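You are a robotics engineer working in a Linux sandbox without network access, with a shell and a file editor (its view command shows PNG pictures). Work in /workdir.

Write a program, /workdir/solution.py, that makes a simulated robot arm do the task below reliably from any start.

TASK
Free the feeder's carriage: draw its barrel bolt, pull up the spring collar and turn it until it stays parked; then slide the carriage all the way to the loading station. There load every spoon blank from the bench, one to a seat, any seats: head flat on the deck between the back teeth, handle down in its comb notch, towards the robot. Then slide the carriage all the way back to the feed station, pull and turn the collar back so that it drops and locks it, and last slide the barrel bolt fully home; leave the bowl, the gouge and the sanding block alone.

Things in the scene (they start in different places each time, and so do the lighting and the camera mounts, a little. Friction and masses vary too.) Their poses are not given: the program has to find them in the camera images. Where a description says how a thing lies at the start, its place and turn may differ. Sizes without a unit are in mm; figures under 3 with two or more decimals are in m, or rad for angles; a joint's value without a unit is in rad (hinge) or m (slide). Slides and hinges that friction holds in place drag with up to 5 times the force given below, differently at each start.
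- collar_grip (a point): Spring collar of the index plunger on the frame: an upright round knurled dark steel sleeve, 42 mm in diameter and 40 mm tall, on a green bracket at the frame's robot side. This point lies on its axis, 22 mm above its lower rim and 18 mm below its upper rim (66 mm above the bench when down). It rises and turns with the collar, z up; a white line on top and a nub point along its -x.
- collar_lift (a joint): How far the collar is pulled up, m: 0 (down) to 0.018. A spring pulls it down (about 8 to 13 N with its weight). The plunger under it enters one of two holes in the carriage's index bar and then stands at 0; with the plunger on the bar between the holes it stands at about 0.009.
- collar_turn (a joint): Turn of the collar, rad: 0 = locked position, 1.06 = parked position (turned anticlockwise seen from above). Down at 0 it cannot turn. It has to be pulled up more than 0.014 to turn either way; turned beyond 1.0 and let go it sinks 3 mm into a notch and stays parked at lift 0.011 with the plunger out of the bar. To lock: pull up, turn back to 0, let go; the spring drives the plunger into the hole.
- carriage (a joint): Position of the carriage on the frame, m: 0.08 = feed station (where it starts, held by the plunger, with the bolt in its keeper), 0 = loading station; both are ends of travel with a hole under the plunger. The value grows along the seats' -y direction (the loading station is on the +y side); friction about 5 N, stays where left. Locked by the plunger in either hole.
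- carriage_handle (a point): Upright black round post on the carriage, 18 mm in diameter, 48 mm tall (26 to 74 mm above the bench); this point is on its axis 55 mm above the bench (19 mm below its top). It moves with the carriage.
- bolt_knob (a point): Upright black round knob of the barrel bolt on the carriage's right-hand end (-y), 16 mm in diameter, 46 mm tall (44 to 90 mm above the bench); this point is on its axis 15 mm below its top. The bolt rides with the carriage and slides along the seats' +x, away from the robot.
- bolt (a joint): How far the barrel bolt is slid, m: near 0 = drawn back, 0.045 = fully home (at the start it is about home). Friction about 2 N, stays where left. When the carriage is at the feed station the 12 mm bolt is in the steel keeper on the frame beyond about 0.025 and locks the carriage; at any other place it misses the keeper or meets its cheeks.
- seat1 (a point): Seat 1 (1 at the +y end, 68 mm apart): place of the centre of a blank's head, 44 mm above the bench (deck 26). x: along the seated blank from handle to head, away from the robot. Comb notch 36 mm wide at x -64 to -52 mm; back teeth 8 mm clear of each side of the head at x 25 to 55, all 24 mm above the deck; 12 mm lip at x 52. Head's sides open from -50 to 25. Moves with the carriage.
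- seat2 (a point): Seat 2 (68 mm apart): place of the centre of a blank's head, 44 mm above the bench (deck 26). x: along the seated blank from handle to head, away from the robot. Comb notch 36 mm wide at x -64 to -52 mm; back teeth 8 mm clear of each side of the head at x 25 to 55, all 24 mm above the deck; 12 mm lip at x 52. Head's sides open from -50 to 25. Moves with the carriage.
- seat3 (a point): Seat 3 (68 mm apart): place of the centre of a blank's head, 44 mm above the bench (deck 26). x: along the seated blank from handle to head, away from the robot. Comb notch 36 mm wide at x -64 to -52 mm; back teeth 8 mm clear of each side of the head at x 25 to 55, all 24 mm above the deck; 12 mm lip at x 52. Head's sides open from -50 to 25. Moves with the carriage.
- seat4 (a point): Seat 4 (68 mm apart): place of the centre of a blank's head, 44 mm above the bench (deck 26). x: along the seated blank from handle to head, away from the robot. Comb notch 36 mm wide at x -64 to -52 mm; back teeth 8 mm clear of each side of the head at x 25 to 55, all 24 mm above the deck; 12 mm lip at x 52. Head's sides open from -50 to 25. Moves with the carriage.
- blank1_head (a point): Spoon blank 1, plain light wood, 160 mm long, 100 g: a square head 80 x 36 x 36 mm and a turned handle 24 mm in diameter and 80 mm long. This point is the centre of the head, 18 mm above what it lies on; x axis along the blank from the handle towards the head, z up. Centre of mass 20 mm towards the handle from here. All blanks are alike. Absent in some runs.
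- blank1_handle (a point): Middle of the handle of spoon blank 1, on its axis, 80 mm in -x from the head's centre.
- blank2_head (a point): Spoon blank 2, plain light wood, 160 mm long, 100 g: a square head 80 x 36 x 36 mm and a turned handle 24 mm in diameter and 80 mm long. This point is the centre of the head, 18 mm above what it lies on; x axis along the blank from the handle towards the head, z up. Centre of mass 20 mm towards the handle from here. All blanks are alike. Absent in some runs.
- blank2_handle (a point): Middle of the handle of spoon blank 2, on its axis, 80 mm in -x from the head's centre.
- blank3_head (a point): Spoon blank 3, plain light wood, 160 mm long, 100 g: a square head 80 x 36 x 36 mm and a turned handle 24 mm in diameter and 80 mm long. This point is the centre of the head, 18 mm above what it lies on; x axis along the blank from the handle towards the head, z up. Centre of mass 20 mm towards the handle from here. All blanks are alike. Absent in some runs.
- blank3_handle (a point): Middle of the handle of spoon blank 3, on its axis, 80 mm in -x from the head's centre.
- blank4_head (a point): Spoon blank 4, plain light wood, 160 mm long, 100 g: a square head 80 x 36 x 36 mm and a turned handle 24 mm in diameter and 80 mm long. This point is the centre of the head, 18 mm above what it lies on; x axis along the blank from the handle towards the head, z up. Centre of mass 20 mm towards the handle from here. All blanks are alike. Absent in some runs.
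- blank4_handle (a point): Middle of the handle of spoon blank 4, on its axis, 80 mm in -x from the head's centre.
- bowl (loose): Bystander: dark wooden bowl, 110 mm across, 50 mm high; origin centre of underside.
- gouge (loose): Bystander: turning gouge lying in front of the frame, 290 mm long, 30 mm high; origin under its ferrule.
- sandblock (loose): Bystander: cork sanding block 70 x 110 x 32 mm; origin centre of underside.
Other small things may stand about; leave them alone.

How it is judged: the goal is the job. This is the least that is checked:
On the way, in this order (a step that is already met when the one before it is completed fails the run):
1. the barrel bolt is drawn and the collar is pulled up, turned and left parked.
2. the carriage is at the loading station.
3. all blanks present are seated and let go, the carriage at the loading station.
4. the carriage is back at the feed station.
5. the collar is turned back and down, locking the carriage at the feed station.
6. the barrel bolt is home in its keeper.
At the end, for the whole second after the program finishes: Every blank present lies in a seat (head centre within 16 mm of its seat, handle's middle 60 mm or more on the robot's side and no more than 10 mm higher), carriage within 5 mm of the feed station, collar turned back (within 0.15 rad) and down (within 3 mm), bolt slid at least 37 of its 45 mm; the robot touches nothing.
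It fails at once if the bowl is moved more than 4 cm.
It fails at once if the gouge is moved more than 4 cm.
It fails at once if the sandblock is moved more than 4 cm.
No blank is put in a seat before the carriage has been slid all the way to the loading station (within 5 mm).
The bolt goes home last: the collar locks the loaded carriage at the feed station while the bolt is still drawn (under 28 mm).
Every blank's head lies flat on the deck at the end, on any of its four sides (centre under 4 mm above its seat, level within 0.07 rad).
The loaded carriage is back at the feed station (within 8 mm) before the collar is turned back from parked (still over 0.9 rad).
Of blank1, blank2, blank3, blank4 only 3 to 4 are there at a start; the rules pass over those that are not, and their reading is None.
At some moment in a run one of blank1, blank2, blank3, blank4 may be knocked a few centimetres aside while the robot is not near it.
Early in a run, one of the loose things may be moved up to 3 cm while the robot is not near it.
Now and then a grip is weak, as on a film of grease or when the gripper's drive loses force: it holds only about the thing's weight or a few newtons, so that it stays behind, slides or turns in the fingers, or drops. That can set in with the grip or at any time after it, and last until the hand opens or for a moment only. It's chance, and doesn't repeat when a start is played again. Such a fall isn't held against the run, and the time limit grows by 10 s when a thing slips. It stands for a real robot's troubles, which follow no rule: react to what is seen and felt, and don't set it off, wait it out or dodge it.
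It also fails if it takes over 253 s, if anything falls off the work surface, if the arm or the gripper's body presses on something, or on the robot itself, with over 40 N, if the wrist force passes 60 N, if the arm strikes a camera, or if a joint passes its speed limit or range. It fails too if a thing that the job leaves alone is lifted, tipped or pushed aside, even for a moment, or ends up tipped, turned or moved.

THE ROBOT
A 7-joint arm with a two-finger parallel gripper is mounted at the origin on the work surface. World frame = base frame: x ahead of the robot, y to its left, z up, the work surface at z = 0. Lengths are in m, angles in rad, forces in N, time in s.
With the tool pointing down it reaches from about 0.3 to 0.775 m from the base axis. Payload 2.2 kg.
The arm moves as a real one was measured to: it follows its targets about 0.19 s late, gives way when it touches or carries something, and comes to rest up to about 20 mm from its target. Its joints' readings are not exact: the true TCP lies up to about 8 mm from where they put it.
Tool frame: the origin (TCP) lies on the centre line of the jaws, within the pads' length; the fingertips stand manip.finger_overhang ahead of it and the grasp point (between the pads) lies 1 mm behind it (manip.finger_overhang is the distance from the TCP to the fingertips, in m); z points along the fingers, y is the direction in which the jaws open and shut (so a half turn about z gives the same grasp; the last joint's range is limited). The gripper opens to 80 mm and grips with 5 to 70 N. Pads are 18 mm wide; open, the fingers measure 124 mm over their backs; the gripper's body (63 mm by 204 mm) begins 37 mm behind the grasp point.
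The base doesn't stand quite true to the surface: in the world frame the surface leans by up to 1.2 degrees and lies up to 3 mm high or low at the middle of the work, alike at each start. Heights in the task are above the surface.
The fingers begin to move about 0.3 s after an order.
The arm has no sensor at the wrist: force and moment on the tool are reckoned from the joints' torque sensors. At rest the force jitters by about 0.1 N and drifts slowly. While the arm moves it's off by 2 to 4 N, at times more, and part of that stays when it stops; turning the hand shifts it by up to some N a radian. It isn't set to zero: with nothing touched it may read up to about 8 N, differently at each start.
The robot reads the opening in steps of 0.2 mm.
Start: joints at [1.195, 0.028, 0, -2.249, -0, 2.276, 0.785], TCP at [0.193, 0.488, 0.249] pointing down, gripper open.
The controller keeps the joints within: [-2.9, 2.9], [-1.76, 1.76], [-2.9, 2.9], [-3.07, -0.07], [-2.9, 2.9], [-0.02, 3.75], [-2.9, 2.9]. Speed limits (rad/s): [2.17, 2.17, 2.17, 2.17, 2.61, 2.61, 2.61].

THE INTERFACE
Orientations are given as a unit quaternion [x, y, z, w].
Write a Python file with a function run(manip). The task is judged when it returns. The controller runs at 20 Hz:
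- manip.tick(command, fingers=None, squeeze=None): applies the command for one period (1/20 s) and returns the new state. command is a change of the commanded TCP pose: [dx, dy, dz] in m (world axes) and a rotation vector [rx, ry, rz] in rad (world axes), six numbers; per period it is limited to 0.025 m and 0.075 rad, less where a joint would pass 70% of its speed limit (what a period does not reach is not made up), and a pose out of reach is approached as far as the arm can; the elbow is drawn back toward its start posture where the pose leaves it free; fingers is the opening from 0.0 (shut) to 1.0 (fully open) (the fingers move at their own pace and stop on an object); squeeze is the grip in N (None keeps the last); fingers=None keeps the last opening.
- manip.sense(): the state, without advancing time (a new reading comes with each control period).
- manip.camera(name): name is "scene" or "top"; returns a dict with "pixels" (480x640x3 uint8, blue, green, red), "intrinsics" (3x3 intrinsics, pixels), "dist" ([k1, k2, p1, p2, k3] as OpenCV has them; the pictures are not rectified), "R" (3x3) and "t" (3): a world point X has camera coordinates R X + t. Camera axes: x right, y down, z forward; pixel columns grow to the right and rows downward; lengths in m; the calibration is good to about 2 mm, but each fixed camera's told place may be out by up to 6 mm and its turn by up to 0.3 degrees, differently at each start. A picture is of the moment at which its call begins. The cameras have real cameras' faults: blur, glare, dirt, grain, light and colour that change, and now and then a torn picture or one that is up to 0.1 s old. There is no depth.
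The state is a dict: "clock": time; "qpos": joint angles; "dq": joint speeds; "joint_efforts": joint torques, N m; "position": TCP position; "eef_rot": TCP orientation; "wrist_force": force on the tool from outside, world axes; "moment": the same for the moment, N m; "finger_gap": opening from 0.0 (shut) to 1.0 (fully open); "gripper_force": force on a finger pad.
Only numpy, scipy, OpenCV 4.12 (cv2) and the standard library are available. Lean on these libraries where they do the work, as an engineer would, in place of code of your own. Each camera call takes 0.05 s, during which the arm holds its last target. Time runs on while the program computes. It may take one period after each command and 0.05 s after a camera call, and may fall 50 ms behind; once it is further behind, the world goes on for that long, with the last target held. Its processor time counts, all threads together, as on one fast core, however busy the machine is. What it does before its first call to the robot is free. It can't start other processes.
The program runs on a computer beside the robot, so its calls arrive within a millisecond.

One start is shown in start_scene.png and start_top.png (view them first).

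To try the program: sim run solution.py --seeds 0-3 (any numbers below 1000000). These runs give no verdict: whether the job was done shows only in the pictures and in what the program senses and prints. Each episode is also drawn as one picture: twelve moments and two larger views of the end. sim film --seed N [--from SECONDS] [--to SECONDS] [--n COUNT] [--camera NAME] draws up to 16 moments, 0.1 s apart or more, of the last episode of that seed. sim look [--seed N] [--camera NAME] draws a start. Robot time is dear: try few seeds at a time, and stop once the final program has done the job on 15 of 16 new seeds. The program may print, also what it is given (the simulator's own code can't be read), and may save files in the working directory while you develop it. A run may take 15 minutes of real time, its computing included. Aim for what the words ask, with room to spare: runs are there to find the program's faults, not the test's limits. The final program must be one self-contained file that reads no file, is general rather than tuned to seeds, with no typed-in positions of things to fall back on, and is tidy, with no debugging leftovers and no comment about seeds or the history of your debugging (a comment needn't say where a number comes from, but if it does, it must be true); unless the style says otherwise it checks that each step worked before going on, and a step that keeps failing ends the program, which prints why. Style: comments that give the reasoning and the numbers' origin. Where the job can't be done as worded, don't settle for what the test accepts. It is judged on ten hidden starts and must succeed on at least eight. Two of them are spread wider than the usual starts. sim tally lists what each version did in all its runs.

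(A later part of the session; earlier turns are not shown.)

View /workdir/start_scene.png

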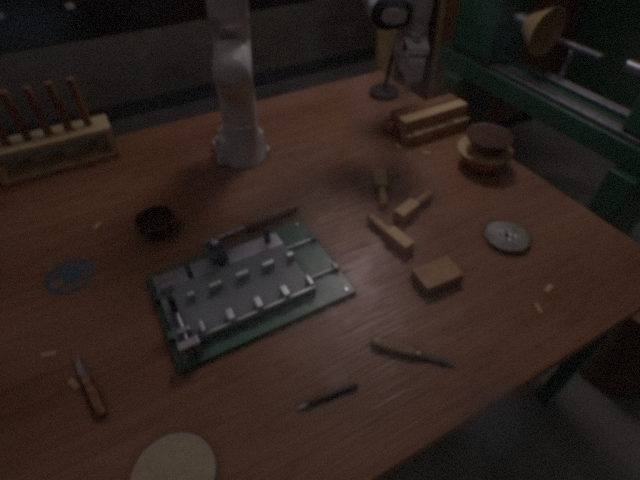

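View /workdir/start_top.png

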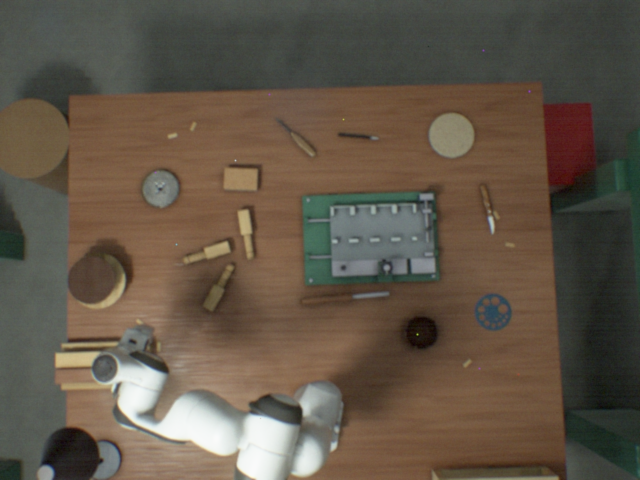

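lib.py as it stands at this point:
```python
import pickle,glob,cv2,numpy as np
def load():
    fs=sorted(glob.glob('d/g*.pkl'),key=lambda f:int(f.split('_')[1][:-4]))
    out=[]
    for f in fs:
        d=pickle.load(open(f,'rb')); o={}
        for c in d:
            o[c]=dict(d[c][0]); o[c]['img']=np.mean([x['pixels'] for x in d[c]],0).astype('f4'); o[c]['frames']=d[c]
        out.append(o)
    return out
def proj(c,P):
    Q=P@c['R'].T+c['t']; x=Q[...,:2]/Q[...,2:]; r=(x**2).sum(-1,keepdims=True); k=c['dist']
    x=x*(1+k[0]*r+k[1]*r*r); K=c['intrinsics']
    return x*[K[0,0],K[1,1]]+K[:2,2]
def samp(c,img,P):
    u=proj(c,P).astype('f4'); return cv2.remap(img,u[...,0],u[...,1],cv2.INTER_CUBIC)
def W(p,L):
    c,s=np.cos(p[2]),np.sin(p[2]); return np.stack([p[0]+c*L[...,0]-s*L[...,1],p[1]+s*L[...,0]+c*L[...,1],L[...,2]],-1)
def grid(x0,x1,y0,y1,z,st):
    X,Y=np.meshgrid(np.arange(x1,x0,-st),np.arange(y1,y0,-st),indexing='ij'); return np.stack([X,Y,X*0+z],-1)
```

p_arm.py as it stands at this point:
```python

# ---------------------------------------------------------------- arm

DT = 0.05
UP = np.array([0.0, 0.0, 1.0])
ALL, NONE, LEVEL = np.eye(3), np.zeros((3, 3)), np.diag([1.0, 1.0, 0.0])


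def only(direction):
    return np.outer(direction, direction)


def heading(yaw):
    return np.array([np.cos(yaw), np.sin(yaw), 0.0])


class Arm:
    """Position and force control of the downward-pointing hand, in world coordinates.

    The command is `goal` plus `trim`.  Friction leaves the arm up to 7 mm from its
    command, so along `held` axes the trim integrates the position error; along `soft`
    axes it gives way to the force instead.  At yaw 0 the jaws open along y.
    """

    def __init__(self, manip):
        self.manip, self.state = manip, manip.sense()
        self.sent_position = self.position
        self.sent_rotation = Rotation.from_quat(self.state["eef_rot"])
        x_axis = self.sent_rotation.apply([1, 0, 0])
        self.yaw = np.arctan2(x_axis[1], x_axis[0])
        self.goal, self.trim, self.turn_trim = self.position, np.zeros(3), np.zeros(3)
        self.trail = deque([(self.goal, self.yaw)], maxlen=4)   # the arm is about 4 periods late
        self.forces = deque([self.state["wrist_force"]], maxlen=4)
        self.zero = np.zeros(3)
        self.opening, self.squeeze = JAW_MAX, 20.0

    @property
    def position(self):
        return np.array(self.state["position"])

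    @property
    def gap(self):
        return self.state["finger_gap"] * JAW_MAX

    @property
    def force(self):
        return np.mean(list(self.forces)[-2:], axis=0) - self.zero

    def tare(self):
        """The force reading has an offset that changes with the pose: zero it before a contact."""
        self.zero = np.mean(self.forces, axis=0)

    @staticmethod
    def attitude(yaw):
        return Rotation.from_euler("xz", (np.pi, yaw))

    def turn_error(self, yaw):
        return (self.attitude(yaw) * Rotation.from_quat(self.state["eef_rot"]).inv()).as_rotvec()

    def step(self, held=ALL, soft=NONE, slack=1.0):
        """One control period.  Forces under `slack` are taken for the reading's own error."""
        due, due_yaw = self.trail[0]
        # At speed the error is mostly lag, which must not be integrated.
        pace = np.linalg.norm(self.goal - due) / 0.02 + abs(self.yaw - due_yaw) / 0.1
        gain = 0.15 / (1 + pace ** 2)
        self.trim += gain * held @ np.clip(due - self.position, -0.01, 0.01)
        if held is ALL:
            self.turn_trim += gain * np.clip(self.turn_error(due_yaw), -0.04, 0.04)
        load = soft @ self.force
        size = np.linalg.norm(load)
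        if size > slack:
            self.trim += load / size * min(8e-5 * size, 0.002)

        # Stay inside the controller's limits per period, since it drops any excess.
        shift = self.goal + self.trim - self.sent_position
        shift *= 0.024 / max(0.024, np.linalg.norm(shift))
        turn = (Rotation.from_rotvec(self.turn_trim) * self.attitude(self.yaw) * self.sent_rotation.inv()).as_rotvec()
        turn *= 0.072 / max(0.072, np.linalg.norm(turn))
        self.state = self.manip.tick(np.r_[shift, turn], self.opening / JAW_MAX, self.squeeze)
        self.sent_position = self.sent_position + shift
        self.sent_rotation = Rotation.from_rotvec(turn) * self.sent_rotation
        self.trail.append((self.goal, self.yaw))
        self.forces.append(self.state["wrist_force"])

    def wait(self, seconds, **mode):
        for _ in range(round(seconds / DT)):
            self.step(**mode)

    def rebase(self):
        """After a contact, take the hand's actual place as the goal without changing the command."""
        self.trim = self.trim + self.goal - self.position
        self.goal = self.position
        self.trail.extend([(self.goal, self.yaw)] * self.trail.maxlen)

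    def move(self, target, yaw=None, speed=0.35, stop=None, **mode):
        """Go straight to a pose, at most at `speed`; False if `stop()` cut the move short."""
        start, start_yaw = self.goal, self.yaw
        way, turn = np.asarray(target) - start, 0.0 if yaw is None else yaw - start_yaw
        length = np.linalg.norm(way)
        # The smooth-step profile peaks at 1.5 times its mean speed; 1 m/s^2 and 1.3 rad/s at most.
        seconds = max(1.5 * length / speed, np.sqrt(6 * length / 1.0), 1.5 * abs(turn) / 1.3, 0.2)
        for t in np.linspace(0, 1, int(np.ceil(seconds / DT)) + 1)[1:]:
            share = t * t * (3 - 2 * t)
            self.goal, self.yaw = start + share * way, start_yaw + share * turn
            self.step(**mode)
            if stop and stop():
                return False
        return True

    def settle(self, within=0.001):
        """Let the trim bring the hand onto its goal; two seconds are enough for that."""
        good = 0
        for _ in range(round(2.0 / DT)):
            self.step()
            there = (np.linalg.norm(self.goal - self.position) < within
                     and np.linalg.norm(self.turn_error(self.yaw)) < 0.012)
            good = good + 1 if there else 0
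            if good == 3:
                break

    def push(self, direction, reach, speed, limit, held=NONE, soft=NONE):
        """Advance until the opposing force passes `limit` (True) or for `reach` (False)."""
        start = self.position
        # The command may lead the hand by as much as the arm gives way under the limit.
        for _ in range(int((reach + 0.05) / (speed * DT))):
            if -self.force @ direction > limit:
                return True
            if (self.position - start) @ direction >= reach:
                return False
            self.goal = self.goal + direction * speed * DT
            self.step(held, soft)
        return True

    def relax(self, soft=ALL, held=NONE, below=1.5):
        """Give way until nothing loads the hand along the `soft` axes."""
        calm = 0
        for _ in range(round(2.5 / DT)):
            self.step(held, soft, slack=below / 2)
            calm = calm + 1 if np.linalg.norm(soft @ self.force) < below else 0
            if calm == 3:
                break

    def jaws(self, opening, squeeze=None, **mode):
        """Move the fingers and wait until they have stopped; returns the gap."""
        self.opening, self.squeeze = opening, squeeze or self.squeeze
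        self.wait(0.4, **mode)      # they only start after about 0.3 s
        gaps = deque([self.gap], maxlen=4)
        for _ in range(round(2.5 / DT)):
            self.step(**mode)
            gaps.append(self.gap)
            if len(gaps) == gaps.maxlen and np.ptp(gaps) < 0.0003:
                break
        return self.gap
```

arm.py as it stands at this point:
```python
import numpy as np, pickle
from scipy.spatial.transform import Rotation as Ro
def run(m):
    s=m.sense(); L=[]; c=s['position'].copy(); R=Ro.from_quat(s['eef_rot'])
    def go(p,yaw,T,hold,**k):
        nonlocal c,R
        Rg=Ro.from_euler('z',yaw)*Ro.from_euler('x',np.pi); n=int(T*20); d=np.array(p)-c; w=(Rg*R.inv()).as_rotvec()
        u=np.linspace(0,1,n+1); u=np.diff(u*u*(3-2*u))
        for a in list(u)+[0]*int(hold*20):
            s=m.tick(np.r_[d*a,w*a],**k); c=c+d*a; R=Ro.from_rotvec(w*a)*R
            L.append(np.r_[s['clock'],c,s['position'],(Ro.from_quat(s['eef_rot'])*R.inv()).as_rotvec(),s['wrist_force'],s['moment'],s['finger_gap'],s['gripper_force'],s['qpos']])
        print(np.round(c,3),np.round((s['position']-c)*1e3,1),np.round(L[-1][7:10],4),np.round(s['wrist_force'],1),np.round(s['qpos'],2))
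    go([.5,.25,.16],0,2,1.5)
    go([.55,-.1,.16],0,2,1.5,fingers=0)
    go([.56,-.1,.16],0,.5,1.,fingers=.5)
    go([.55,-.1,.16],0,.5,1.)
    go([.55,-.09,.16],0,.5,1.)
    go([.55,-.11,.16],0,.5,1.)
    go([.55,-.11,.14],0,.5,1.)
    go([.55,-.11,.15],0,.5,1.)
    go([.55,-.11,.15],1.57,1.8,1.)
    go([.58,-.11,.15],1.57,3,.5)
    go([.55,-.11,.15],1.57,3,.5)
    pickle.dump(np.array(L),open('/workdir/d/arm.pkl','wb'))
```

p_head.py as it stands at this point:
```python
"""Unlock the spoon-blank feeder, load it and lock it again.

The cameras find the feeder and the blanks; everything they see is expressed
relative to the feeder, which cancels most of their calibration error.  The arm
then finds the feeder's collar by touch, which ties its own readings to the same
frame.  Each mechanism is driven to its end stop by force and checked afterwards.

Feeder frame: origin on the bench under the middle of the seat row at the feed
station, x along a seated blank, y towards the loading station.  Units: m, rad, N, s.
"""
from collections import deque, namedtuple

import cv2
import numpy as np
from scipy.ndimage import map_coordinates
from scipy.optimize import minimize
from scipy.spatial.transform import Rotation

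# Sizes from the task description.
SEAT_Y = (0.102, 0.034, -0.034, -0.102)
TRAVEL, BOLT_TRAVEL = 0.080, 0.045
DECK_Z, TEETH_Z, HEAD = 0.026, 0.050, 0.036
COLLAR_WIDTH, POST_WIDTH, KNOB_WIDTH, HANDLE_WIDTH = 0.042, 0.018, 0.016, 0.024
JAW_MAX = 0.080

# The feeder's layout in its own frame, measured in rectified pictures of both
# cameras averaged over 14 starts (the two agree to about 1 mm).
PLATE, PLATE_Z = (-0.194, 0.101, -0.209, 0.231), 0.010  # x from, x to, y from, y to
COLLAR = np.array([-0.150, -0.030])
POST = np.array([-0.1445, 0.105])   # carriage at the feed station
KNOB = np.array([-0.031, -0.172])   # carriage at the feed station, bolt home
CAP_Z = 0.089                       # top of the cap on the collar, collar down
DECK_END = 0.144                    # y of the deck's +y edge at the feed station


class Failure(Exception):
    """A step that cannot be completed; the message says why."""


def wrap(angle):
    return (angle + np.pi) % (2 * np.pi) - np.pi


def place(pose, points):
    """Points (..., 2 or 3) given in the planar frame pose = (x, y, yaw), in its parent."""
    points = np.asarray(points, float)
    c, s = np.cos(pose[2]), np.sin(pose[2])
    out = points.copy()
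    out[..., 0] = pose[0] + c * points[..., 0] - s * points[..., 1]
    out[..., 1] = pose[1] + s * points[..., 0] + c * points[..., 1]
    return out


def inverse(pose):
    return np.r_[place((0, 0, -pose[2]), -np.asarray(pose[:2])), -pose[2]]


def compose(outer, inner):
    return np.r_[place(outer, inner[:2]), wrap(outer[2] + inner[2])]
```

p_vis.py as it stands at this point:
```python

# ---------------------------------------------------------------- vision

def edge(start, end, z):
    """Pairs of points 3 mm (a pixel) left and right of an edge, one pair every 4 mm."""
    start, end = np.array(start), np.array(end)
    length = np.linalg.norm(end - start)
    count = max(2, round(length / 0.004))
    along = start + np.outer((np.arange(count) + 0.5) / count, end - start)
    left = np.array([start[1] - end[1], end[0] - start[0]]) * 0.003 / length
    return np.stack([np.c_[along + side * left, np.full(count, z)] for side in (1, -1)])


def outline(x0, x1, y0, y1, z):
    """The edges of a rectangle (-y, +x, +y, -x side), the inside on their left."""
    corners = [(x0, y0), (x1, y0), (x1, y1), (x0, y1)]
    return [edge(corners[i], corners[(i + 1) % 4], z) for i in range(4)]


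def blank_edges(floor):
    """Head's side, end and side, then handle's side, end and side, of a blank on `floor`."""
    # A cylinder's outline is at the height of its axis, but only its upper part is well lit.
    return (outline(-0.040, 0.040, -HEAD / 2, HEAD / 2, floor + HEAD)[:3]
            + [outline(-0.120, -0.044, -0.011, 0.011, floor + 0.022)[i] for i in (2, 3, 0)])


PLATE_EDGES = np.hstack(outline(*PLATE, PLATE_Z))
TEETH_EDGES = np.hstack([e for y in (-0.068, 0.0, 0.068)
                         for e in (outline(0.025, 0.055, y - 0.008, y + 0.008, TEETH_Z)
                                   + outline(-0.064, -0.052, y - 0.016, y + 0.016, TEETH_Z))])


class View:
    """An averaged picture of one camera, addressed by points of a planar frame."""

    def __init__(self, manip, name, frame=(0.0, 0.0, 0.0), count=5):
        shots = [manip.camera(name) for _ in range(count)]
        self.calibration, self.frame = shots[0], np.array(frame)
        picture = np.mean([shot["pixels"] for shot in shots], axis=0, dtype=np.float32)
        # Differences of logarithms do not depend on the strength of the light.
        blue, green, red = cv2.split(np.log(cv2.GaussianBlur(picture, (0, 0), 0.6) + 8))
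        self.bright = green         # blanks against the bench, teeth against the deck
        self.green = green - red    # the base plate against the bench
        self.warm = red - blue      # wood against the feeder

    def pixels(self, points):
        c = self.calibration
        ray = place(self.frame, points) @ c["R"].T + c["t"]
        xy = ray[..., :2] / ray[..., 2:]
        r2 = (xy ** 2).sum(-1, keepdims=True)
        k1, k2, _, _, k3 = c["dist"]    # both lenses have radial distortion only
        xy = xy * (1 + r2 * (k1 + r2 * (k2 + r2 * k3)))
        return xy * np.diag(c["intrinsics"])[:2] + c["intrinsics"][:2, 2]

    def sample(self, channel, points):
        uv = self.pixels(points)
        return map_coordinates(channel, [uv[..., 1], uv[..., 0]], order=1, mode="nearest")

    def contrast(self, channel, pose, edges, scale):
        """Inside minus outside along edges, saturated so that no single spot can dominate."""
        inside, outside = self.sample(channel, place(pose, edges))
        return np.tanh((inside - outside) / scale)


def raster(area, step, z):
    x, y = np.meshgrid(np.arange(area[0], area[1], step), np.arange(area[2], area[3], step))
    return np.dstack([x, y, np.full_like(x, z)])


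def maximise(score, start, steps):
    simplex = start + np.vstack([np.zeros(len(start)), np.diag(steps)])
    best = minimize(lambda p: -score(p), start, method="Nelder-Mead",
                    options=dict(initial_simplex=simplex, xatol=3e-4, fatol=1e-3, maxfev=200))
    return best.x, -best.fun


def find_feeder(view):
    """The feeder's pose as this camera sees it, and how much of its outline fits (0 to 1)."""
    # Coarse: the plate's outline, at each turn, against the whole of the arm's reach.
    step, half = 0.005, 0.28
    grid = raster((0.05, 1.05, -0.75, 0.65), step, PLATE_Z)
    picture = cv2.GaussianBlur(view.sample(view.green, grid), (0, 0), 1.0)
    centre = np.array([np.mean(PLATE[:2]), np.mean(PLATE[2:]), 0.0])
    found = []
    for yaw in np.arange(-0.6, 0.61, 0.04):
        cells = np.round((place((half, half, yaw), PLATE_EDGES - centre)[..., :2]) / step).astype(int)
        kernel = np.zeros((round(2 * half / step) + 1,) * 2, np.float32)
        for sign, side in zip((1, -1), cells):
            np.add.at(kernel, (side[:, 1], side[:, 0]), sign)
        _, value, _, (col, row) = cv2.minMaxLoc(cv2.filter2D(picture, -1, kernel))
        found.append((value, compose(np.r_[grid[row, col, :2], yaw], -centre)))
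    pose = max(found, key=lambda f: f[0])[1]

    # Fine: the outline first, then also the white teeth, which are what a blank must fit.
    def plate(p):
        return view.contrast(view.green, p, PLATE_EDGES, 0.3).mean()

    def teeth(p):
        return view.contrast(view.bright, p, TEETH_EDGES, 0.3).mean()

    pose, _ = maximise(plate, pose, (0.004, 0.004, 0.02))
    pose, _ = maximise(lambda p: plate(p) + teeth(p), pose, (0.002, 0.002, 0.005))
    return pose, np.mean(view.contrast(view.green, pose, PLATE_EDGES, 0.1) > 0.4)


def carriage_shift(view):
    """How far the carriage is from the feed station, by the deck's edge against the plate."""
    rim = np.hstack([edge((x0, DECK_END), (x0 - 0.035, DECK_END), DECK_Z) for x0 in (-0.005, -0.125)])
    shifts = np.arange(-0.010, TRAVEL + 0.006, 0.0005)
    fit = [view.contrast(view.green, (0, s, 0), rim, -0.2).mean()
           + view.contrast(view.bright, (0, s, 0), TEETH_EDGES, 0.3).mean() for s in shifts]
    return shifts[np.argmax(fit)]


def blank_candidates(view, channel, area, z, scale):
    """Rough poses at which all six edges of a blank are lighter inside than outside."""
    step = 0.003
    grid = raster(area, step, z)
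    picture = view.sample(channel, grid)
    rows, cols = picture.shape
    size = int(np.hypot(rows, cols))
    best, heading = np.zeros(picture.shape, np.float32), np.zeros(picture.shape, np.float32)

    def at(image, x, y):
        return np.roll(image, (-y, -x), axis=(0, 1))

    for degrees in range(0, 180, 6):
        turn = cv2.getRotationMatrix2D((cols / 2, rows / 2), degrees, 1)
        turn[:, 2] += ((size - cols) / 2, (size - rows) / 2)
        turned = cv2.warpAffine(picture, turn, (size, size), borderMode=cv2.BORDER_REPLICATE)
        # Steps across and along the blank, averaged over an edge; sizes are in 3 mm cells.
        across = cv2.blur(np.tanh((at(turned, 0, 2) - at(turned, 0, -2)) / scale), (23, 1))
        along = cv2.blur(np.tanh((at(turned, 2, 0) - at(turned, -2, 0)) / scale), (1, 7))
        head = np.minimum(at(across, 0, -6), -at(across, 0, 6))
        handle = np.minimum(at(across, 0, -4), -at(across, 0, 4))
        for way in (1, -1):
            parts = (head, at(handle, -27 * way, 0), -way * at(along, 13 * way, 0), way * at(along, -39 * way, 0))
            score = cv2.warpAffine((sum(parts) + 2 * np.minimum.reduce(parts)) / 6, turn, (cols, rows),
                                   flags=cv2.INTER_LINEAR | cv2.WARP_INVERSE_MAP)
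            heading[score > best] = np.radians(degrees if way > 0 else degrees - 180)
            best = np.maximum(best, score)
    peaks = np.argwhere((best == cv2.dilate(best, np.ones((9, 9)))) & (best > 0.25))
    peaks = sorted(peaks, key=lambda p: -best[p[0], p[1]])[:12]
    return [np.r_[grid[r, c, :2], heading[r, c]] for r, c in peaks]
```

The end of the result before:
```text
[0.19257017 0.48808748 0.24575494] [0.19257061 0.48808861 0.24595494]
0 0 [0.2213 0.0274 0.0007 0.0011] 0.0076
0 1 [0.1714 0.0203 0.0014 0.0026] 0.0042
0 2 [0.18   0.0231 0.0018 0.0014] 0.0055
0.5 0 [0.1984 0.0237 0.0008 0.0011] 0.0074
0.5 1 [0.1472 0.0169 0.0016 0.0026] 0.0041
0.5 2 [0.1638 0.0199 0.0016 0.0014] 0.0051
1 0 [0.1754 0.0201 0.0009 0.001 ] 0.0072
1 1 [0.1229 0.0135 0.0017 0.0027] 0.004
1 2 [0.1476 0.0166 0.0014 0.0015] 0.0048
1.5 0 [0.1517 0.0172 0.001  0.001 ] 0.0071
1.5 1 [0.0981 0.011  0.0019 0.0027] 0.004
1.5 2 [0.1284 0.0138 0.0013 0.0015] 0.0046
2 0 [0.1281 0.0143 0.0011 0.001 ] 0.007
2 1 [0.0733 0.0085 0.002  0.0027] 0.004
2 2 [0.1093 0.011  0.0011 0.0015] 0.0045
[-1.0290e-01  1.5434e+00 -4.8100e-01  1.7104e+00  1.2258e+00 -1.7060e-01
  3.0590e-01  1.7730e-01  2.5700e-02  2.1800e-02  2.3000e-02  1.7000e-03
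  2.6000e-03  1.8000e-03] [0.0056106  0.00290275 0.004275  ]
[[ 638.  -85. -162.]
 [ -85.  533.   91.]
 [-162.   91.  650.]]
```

```bash
cd /workdir; python3 - <<'E'
s=open('p_arm.py').read()
s=s.replace("gain = 0.15 / (1 + pace ** 2)","gain = self.ki / (1 + pace ** 2)")
s=s.replace("        shift = self.goal + self.trim - self.sent_position\n","""        err=due-self.position; de=(err-self.pe)/DT; self.pe=err
        shift = self.goal + self.trim + self.kp*err+self.kd*de - self.sent_position\n""")
s=s.replace("        self.zero = np.zeros(3)\n","        self.zero = np.zeros(3); self.pe=np.zeros(3)\n")
s=s.replace("self.turn_trim += gain *","self.turn_trim += gain/self.ki*.1 *")
s+='''
def run(m):
    a=Arm(m); View(m,'top',count=1); a.kp,a.kd,a.ki=0,0,.15
    a.move([.45,.2,.22],0); a.wait(.5)
    for a.kp,a.kd,a.ki in ((0,0,.15),(1,.1,.2),(2,.25,.3),(3,.35,.5),(2,.15,.4)):
        a.move([.58,0,.22]); a.wait(.8); a.move([.58,0,.15],speed=.1); a.wait(1); a.move([.58,0,.22]); a.move([.45,.2,.22]); a.wait(.8)
'''
s=s.replace("        self.forces.append(","        LOG.append(np.r_[self.state['clock'],self.trail[0][0]-self.position,self.goal,self.state['wrist_force'],self.kp,self.turn_error(self.yaw)])\n        self.forces.append(")
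open('exp.py','w').write(open('p_head.py').read()+open('p_vis.py').read()+'LOG=[]\n'+s+"    import pickle;pickle.dump(np.array(LOG),open('/workdir/d/pd.pkl','wb'))\n")
E
sim run exp.py --seeds 4; python3 -c "
import pickle,numpy as np,pl
L=pickle.load(open('d/pd.pkl','rb'));L=L[40:]
pl.plot(L[:,0],[('ex',L[:,1]*1e3),('ey',L[:,2]*1e3),('ez',L[:,3]*1e3),('goal',L[:,4:7]),('F',L[:,7:10]),('kp',L[:,10]),('rot',L[:,11:14])],'a.png')"
```

View /workdir/a.png

```text
seed 4: ran (37.05 s)
  peaks (forces smoothed over 0.04 s; joint_speed as a share of its limit): {'wrist_N': 8.02, 'joint_speed': 0.57}
seed 4 drawn, picture: /workdir/pics/film_17_4.png
1 run
```

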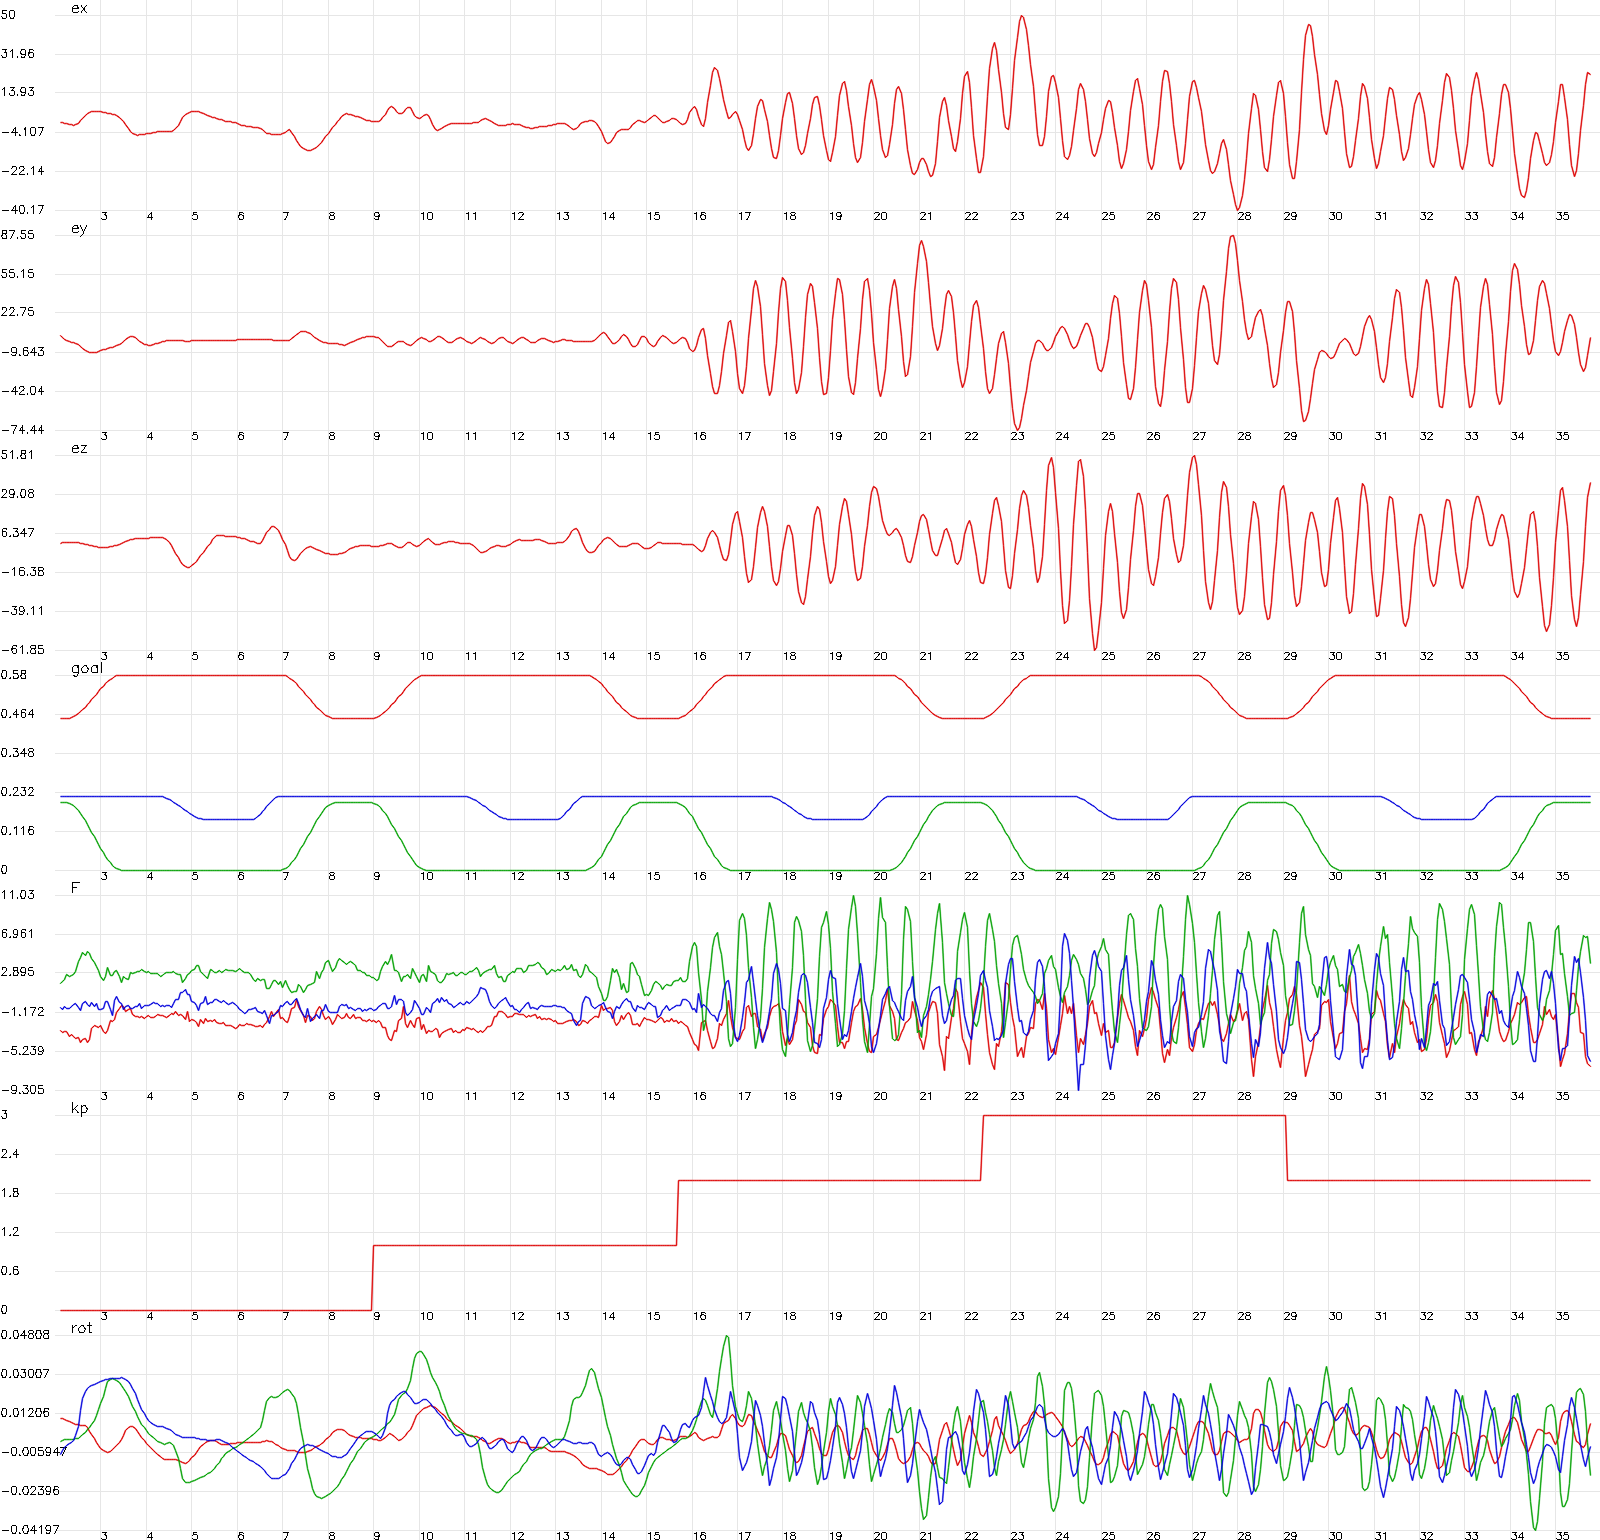

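```bash
cd /workdir; python3 - <<'E'
s=open('p_head.py').read()
s=s.replace("CAP_Z = 0.089                       # top of the cap on the collar, collar down\n","")
s=s.replace("POST = np.array([-0.1445, 0.105]) ","POST = np.array([-0.145, 0.106])  ").replace("[-0.031, -0.172]","[-0.032, -0.172]")
s=s.replace("DECK_END = 0.144                    # y of the deck's +y edge at the feed station\n","""DECK = (-0.170, 0.056, -0.190, 0.144)   # carriage at the feed station

# The bench leans alike at each start.  Its plane in the world frame, fitted to five
# fingertip touches: z = -0.001 + 0.0145 x + 0.0125 y.
BENCH_LEAN = Rotation.from_rotvec([0.0125, -0.0145, 0.0])
BENCH_ORIGIN = np.array([0.0, 0.0, -0.001])
""")
s=s.replace("and checked afterwards","and checked afterwards")
open('p_head.py','w').write(s)
s=open('p_vis.py').read()
s=s.replace("""        ray = place(self.frame, points) @ c["R"].T + c["t"]""","""        ray = place(self.frame, points) @ self.turn.T + c["R"] @ BENCH_ORIGIN + c["t"]""")
s=s.replace("""        picture = np.mean(""","""        self.turn = self.calibration["R"] @ BENCH_LEAN.as_matrix()
        picture = np.mean(""")
s=s.replace("""        self.warm = red - blue      # wood against the feeder
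""","""        self.warm = red - blue      # wood against metal
        self.wood = self.bright + self.warm     # blanks against the feeder and the bench alike
""")
s=s.replace("of a planar frame","of a frame on the bench")
s=s.replace("(x0, DECK_END), (x0 - 0.035, DECK_END)","(x0, DECK[3]), (x0 - 0.035, DECK[3])")
s+='''

def lies_in(area, points, margin=0.0):
    x, y = np.asarray(points)[..., 0], np.asarray(points)[..., 1]
    return (x > area[0] - margin) & (x < area[1] + margin) & (y > area[2] - margin) & (y < area[3] + margin)


Blank = namedtuple("Blank", "pose floor fit")   # head's centre and heading; height of its underside
BLANK_AREA = (-0.120, 0.040, -HEAD / 2, HEAD / 2)
BLANK_AXIS = np.c_[np.linspace(-0.105, 0.025, 14), np.zeros(14), np.full(14, 0.030)]


def find_blanks(top, scene):
    """Every blank within reach, on the bench or on the feeder."""
    # Halfway between the colours of the bare index bar and of the bench: warmer than that is wood.
    bar = np.median(top.sample(top.warm, raster((-0.165, -0.130, 0.020, 0.080), 0.005, DECK_Z)))
    wood_from = (bar + np.median(top.sample(top.warm, raster((-0.3, 0.2, 0.25, 0.6), 0.02, 0.0)))) / 2
    searches = (("bright", (-0.50, 0.35, -0.40, 0.90), (0.0,)),
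                ("wood", (-0.32, 0.22, -0.33, 0.36), (PLATE_Z, DECK_Z, 0.038, TEETH_Z)))
    found = []
    for name, area, floors in searches:
        channel = getattr(top, name)
        for rough in blank_candidates(top, channel, area, np.mean(floors) + 0.030, 0.15):
            on_feeder = lies_in(PLATE, place(rough, BLANK_AXIS)).any()
            if on_feeder != (name == "wood") or not 0.28 < np.hypot(*place(top.frame, rough[:2])) < 0.82:
                continue
            if on_feeder and np.median(top.sample(top.warm, place(rough, BLANK_AXIS + UP * DECK_Z))) < wood_from:
                continue
            fits = []
            for floor in floors:
                edges = np.hstack(blank_edges(floor))
                rough, fit = maximise(lambda p: top.contrast(channel, p, edges, 0.3).mean(), rough, (0.003, 0.003, 0.04))
                # Only the oblique camera can tell at which height it lies.
                fits.append((scene.contrast(getattr(scene, name), rough, edges, 0.3).mean(), Blank(rough, floor, fit)))
            blank = max(fits, key=lambda f: f[0])[1]
            # A blank shows all its edges; one taken end for end lacks at least one side.
            parts = np.array([top.contrast(channel, blank.pose, e, 0.1).mean() for e in blank_edges(blank.floor)])
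            if parts.mean() > 0.72 and parts[[0, 2, 3, 5]].min() > 0.5:
                found.append(blank)
    blanks = []
    for blank in sorted(found, key=lambda b: -b.fit):
        axis = place(blank.pose, BLANK_AXIS)
        if all(lies_in(BLANK_AREA, place(inverse(b.pose), axis)).mean() < 0.4 for b in blanks):
            blanks.append(blank)
    return blanks


def find_clutter(top, blanks):
    """Points on the bench beside the feeder that are neither bare wood nor part of a blank."""
    grid = raster((-0.50, 0.35, 0.10, 0.90), 0.004, 0.030)

    def excess(channel):
        values = top.sample(channel, grid)
        grey = np.clip(128 + 100 * (values - np.median(values)), 0, 255).astype(np.uint8)
        return (grey - cv2.medianBlur(grey, 51).astype(float)) / 100

    # Things are lighter or of another hue than the bench around them; shadows are neither.
    mask = (excess(top.bright) > 0.12) | (np.abs(excess(2 * top.green)) > 0.12) & (excess(top.bright) > -0.1)
    mask &= ~lies_in(PLATE, grid, 0.010)
    for blank in blanks:
        mask &= ~lies_in(BLANK_AREA, place(inverse(blank.pose), grid), 0.010)
    return grid[cv2.morphologyEx(mask.astype(np.uint8), cv2.MORPH_OPEN, np.ones((4, 4))) > 0]
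'''
s=s.replace("[:12]","[:24]")
open('p_vis.py','w').write(s)
s=open('p_head.py').read()
s=s.replace("\n\nclass Failure","\nX, Y, UP = np.eye(3)\n\n\nclass Failure")
open('p_head.py','w').write(s)
E
cat > off.py <<'E'
import lib,time,cv2,numpy as np
exec(open('p_head.py').read()+open('p_vis.py').read())
class M:
    def __init__(s,d): s.d=d; s.i=0
    def camera(s,n): s.i+=1; return s.d[n]['frames'][s.i%8]
D=lib.load();I=[]
for k,d in enumerate(D):
    m=M(d); t=time.time(); T=View(m,'top');S=View(m,'scene'); (a,qa),(b,qb)=find_feeder(T),find_feeder(S); t1=time.time()
    T.frame=a;S.frame=b
    B=find_blanks(T,S); C=find_clutter(T,B); t2=time.time()
    E=np.hstack(blank_edges(0))
    print(k,((b-a)*1e3).round(1),len(B),'%.2f'%(t2-t1),[((maximise(lambda p:S.contrast(S.bright,p,E,.3).mean(),x.pose,(.003,.003,.03))[0]-x.pose)[:2]*1e3).round().tolist() for x in B])
    im=cv2.resize(np.clip(d['top']['img'],0,255).astype('u1'),None,fx=2,fy=2)
    for u in T.pixels(C): cv2.circle(im,tuple((u*2+.5).astype(int)),0,(255,0,0))
    for x in B:
        for u in T.pixels(place(x.pose,E.mean(0))): cv2.circle(im,tuple((u*2+.5).astype(int)),0,(0,0,255))
    I.append(im[260:760,200:700])
I+=[I[0]*0]*2
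cv2.imwrite('a.png',np.vstack([np.hstack(I[i:i+4]) for i in range(0,16,4)]))
E
python3 off.py
```

View /workdir/a.png

```text
0 [-6.2 -1.7 -0. ] 4 1.06 [[-8.0, 2.0], [-9.0, 9.0], [-3.0, 2.0], [-12.0, 6.0]]
1 [ 14.9 -15.4  -2.5] 4 0.95 [[-3.0, -2.0], [-4.0, -5.0], [-1.0, -2.0], [-6.0, 1.0]]
2 [-2.1  0.1 -4.7] 4 1.03 [[-3.0, 1.0], [-5.0, -1.0], [-6.0, 0.0], [-5.0, -3.0]]
3 [ 8.2  4.1 -6.4] 4 0.92 [[-3.0, -8.0], [-8.0, -6.0], [-4.0, -6.0], [-3.0, -4.0]]
4 [ 5.5 -1.   6.1] 3 0.78 [[1.0, 2.0], [-3.0, 10.0], [-0.0, 1.0]]
5 [ 6.8 -5.1  3.2] 3 0.81 [[-2.0, -2.0], [-6.0, -1.0], [-6.0, 3.0]]
6 [ 7.5  4.2 -1.7] 3 0.87 [[-1.0, -2.0], [-0.0, -1.0], [-0.0, -3.0]]
7 [ 2.1  2.4 -7.5] 4 0.81 [[-5.0, 1.0], [-7.0, 2.0], [1.0, -1.0], [-4.0, 0.0]]
8 [14.9 -3.8 -2.8] 3 0.65 [[1.0, -6.0], [-0.0, -3.0], [1.0, -6.0]]
9 [-3.8  0.1  1.8] 4 0.83 [[-1.0, 0.0], [-2.0, 2.0], [-9.0, -0.0], [-5.0, 4.0]]
10 [9.9 1.  1. ] 4 0.76 [[-2.0, -2.0], [-2.0, -3.0], [-2.0, 0.0], [-1.0, -1.0]]
11 [10.5 -4.9 -1. ] 4 0.82 [[-2.0, -2.0], [-1.0, -3.0], [-4.0, -2.0], [-2.0, -5.0]]
12 [10.1 -8.   1.1] 4 0.83 [[1.0, -5.0], [2.0, -7.0], [2.0, -6.0], [2.0, -10.0]]
13 [-1.6 -5.1 -6.5] 3 0.81 [[-4.0, -2.0], [-6.0, -0.0], [-4.0, -5.0]]
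```

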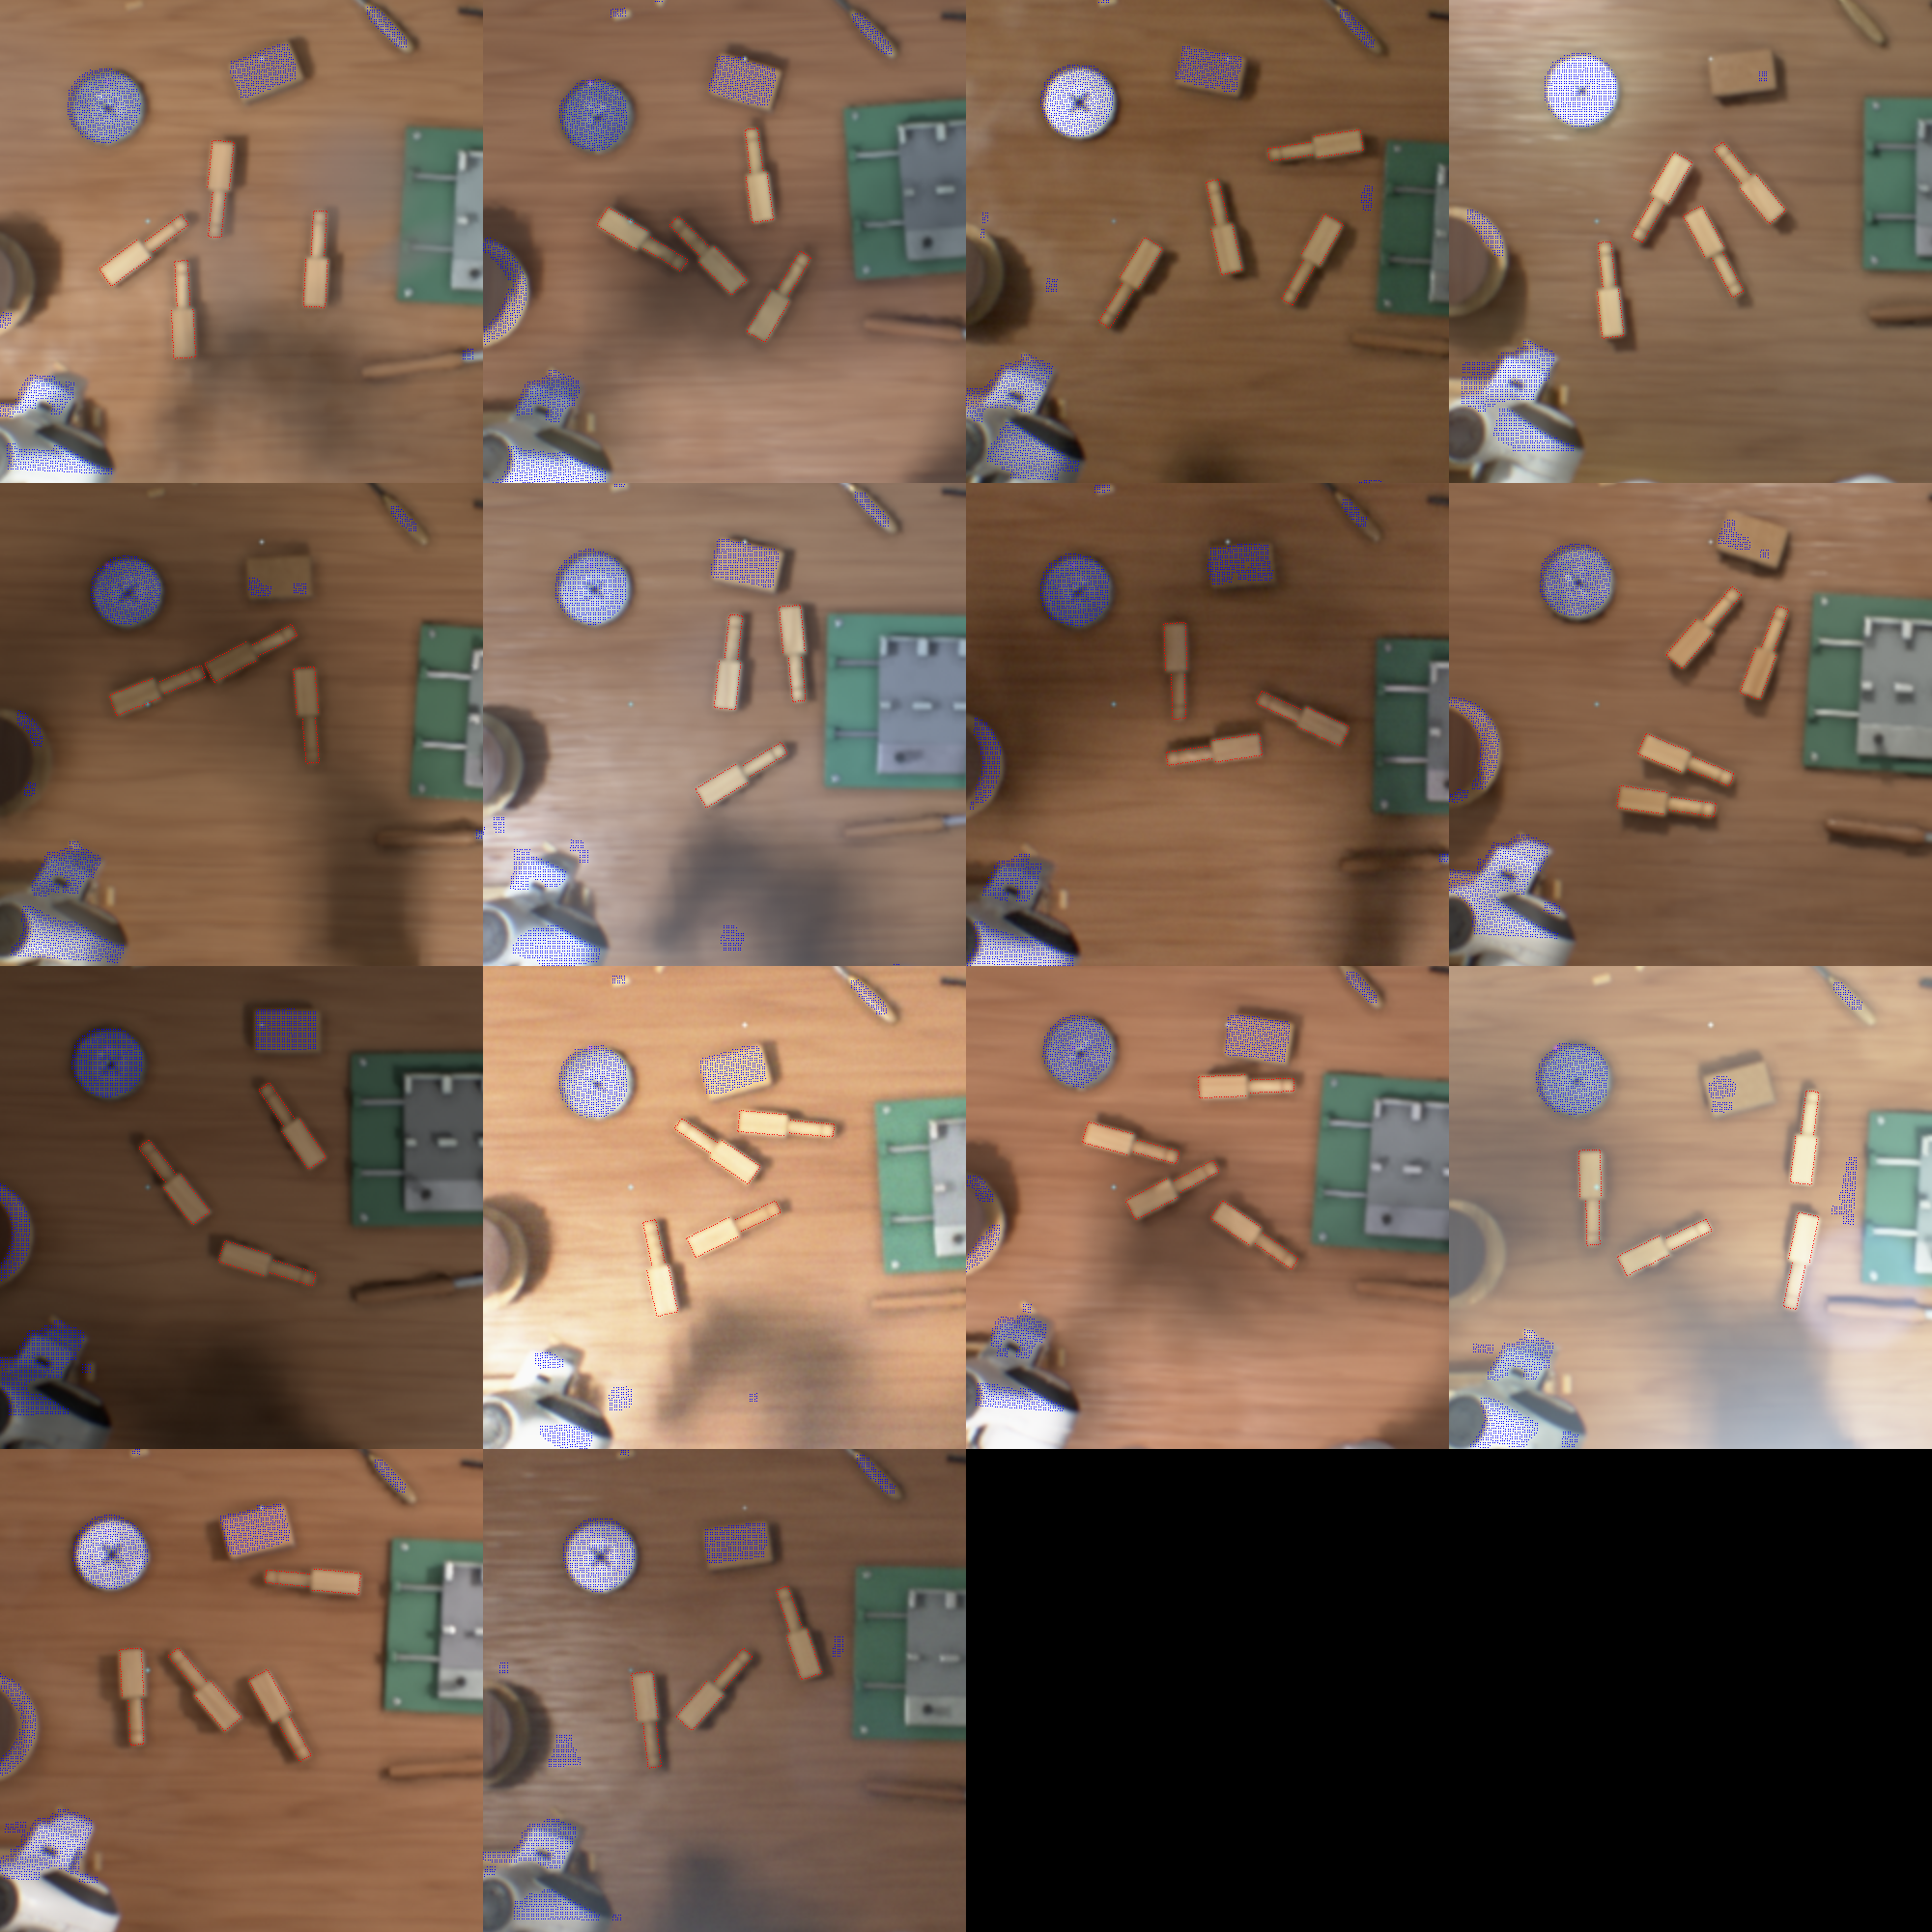

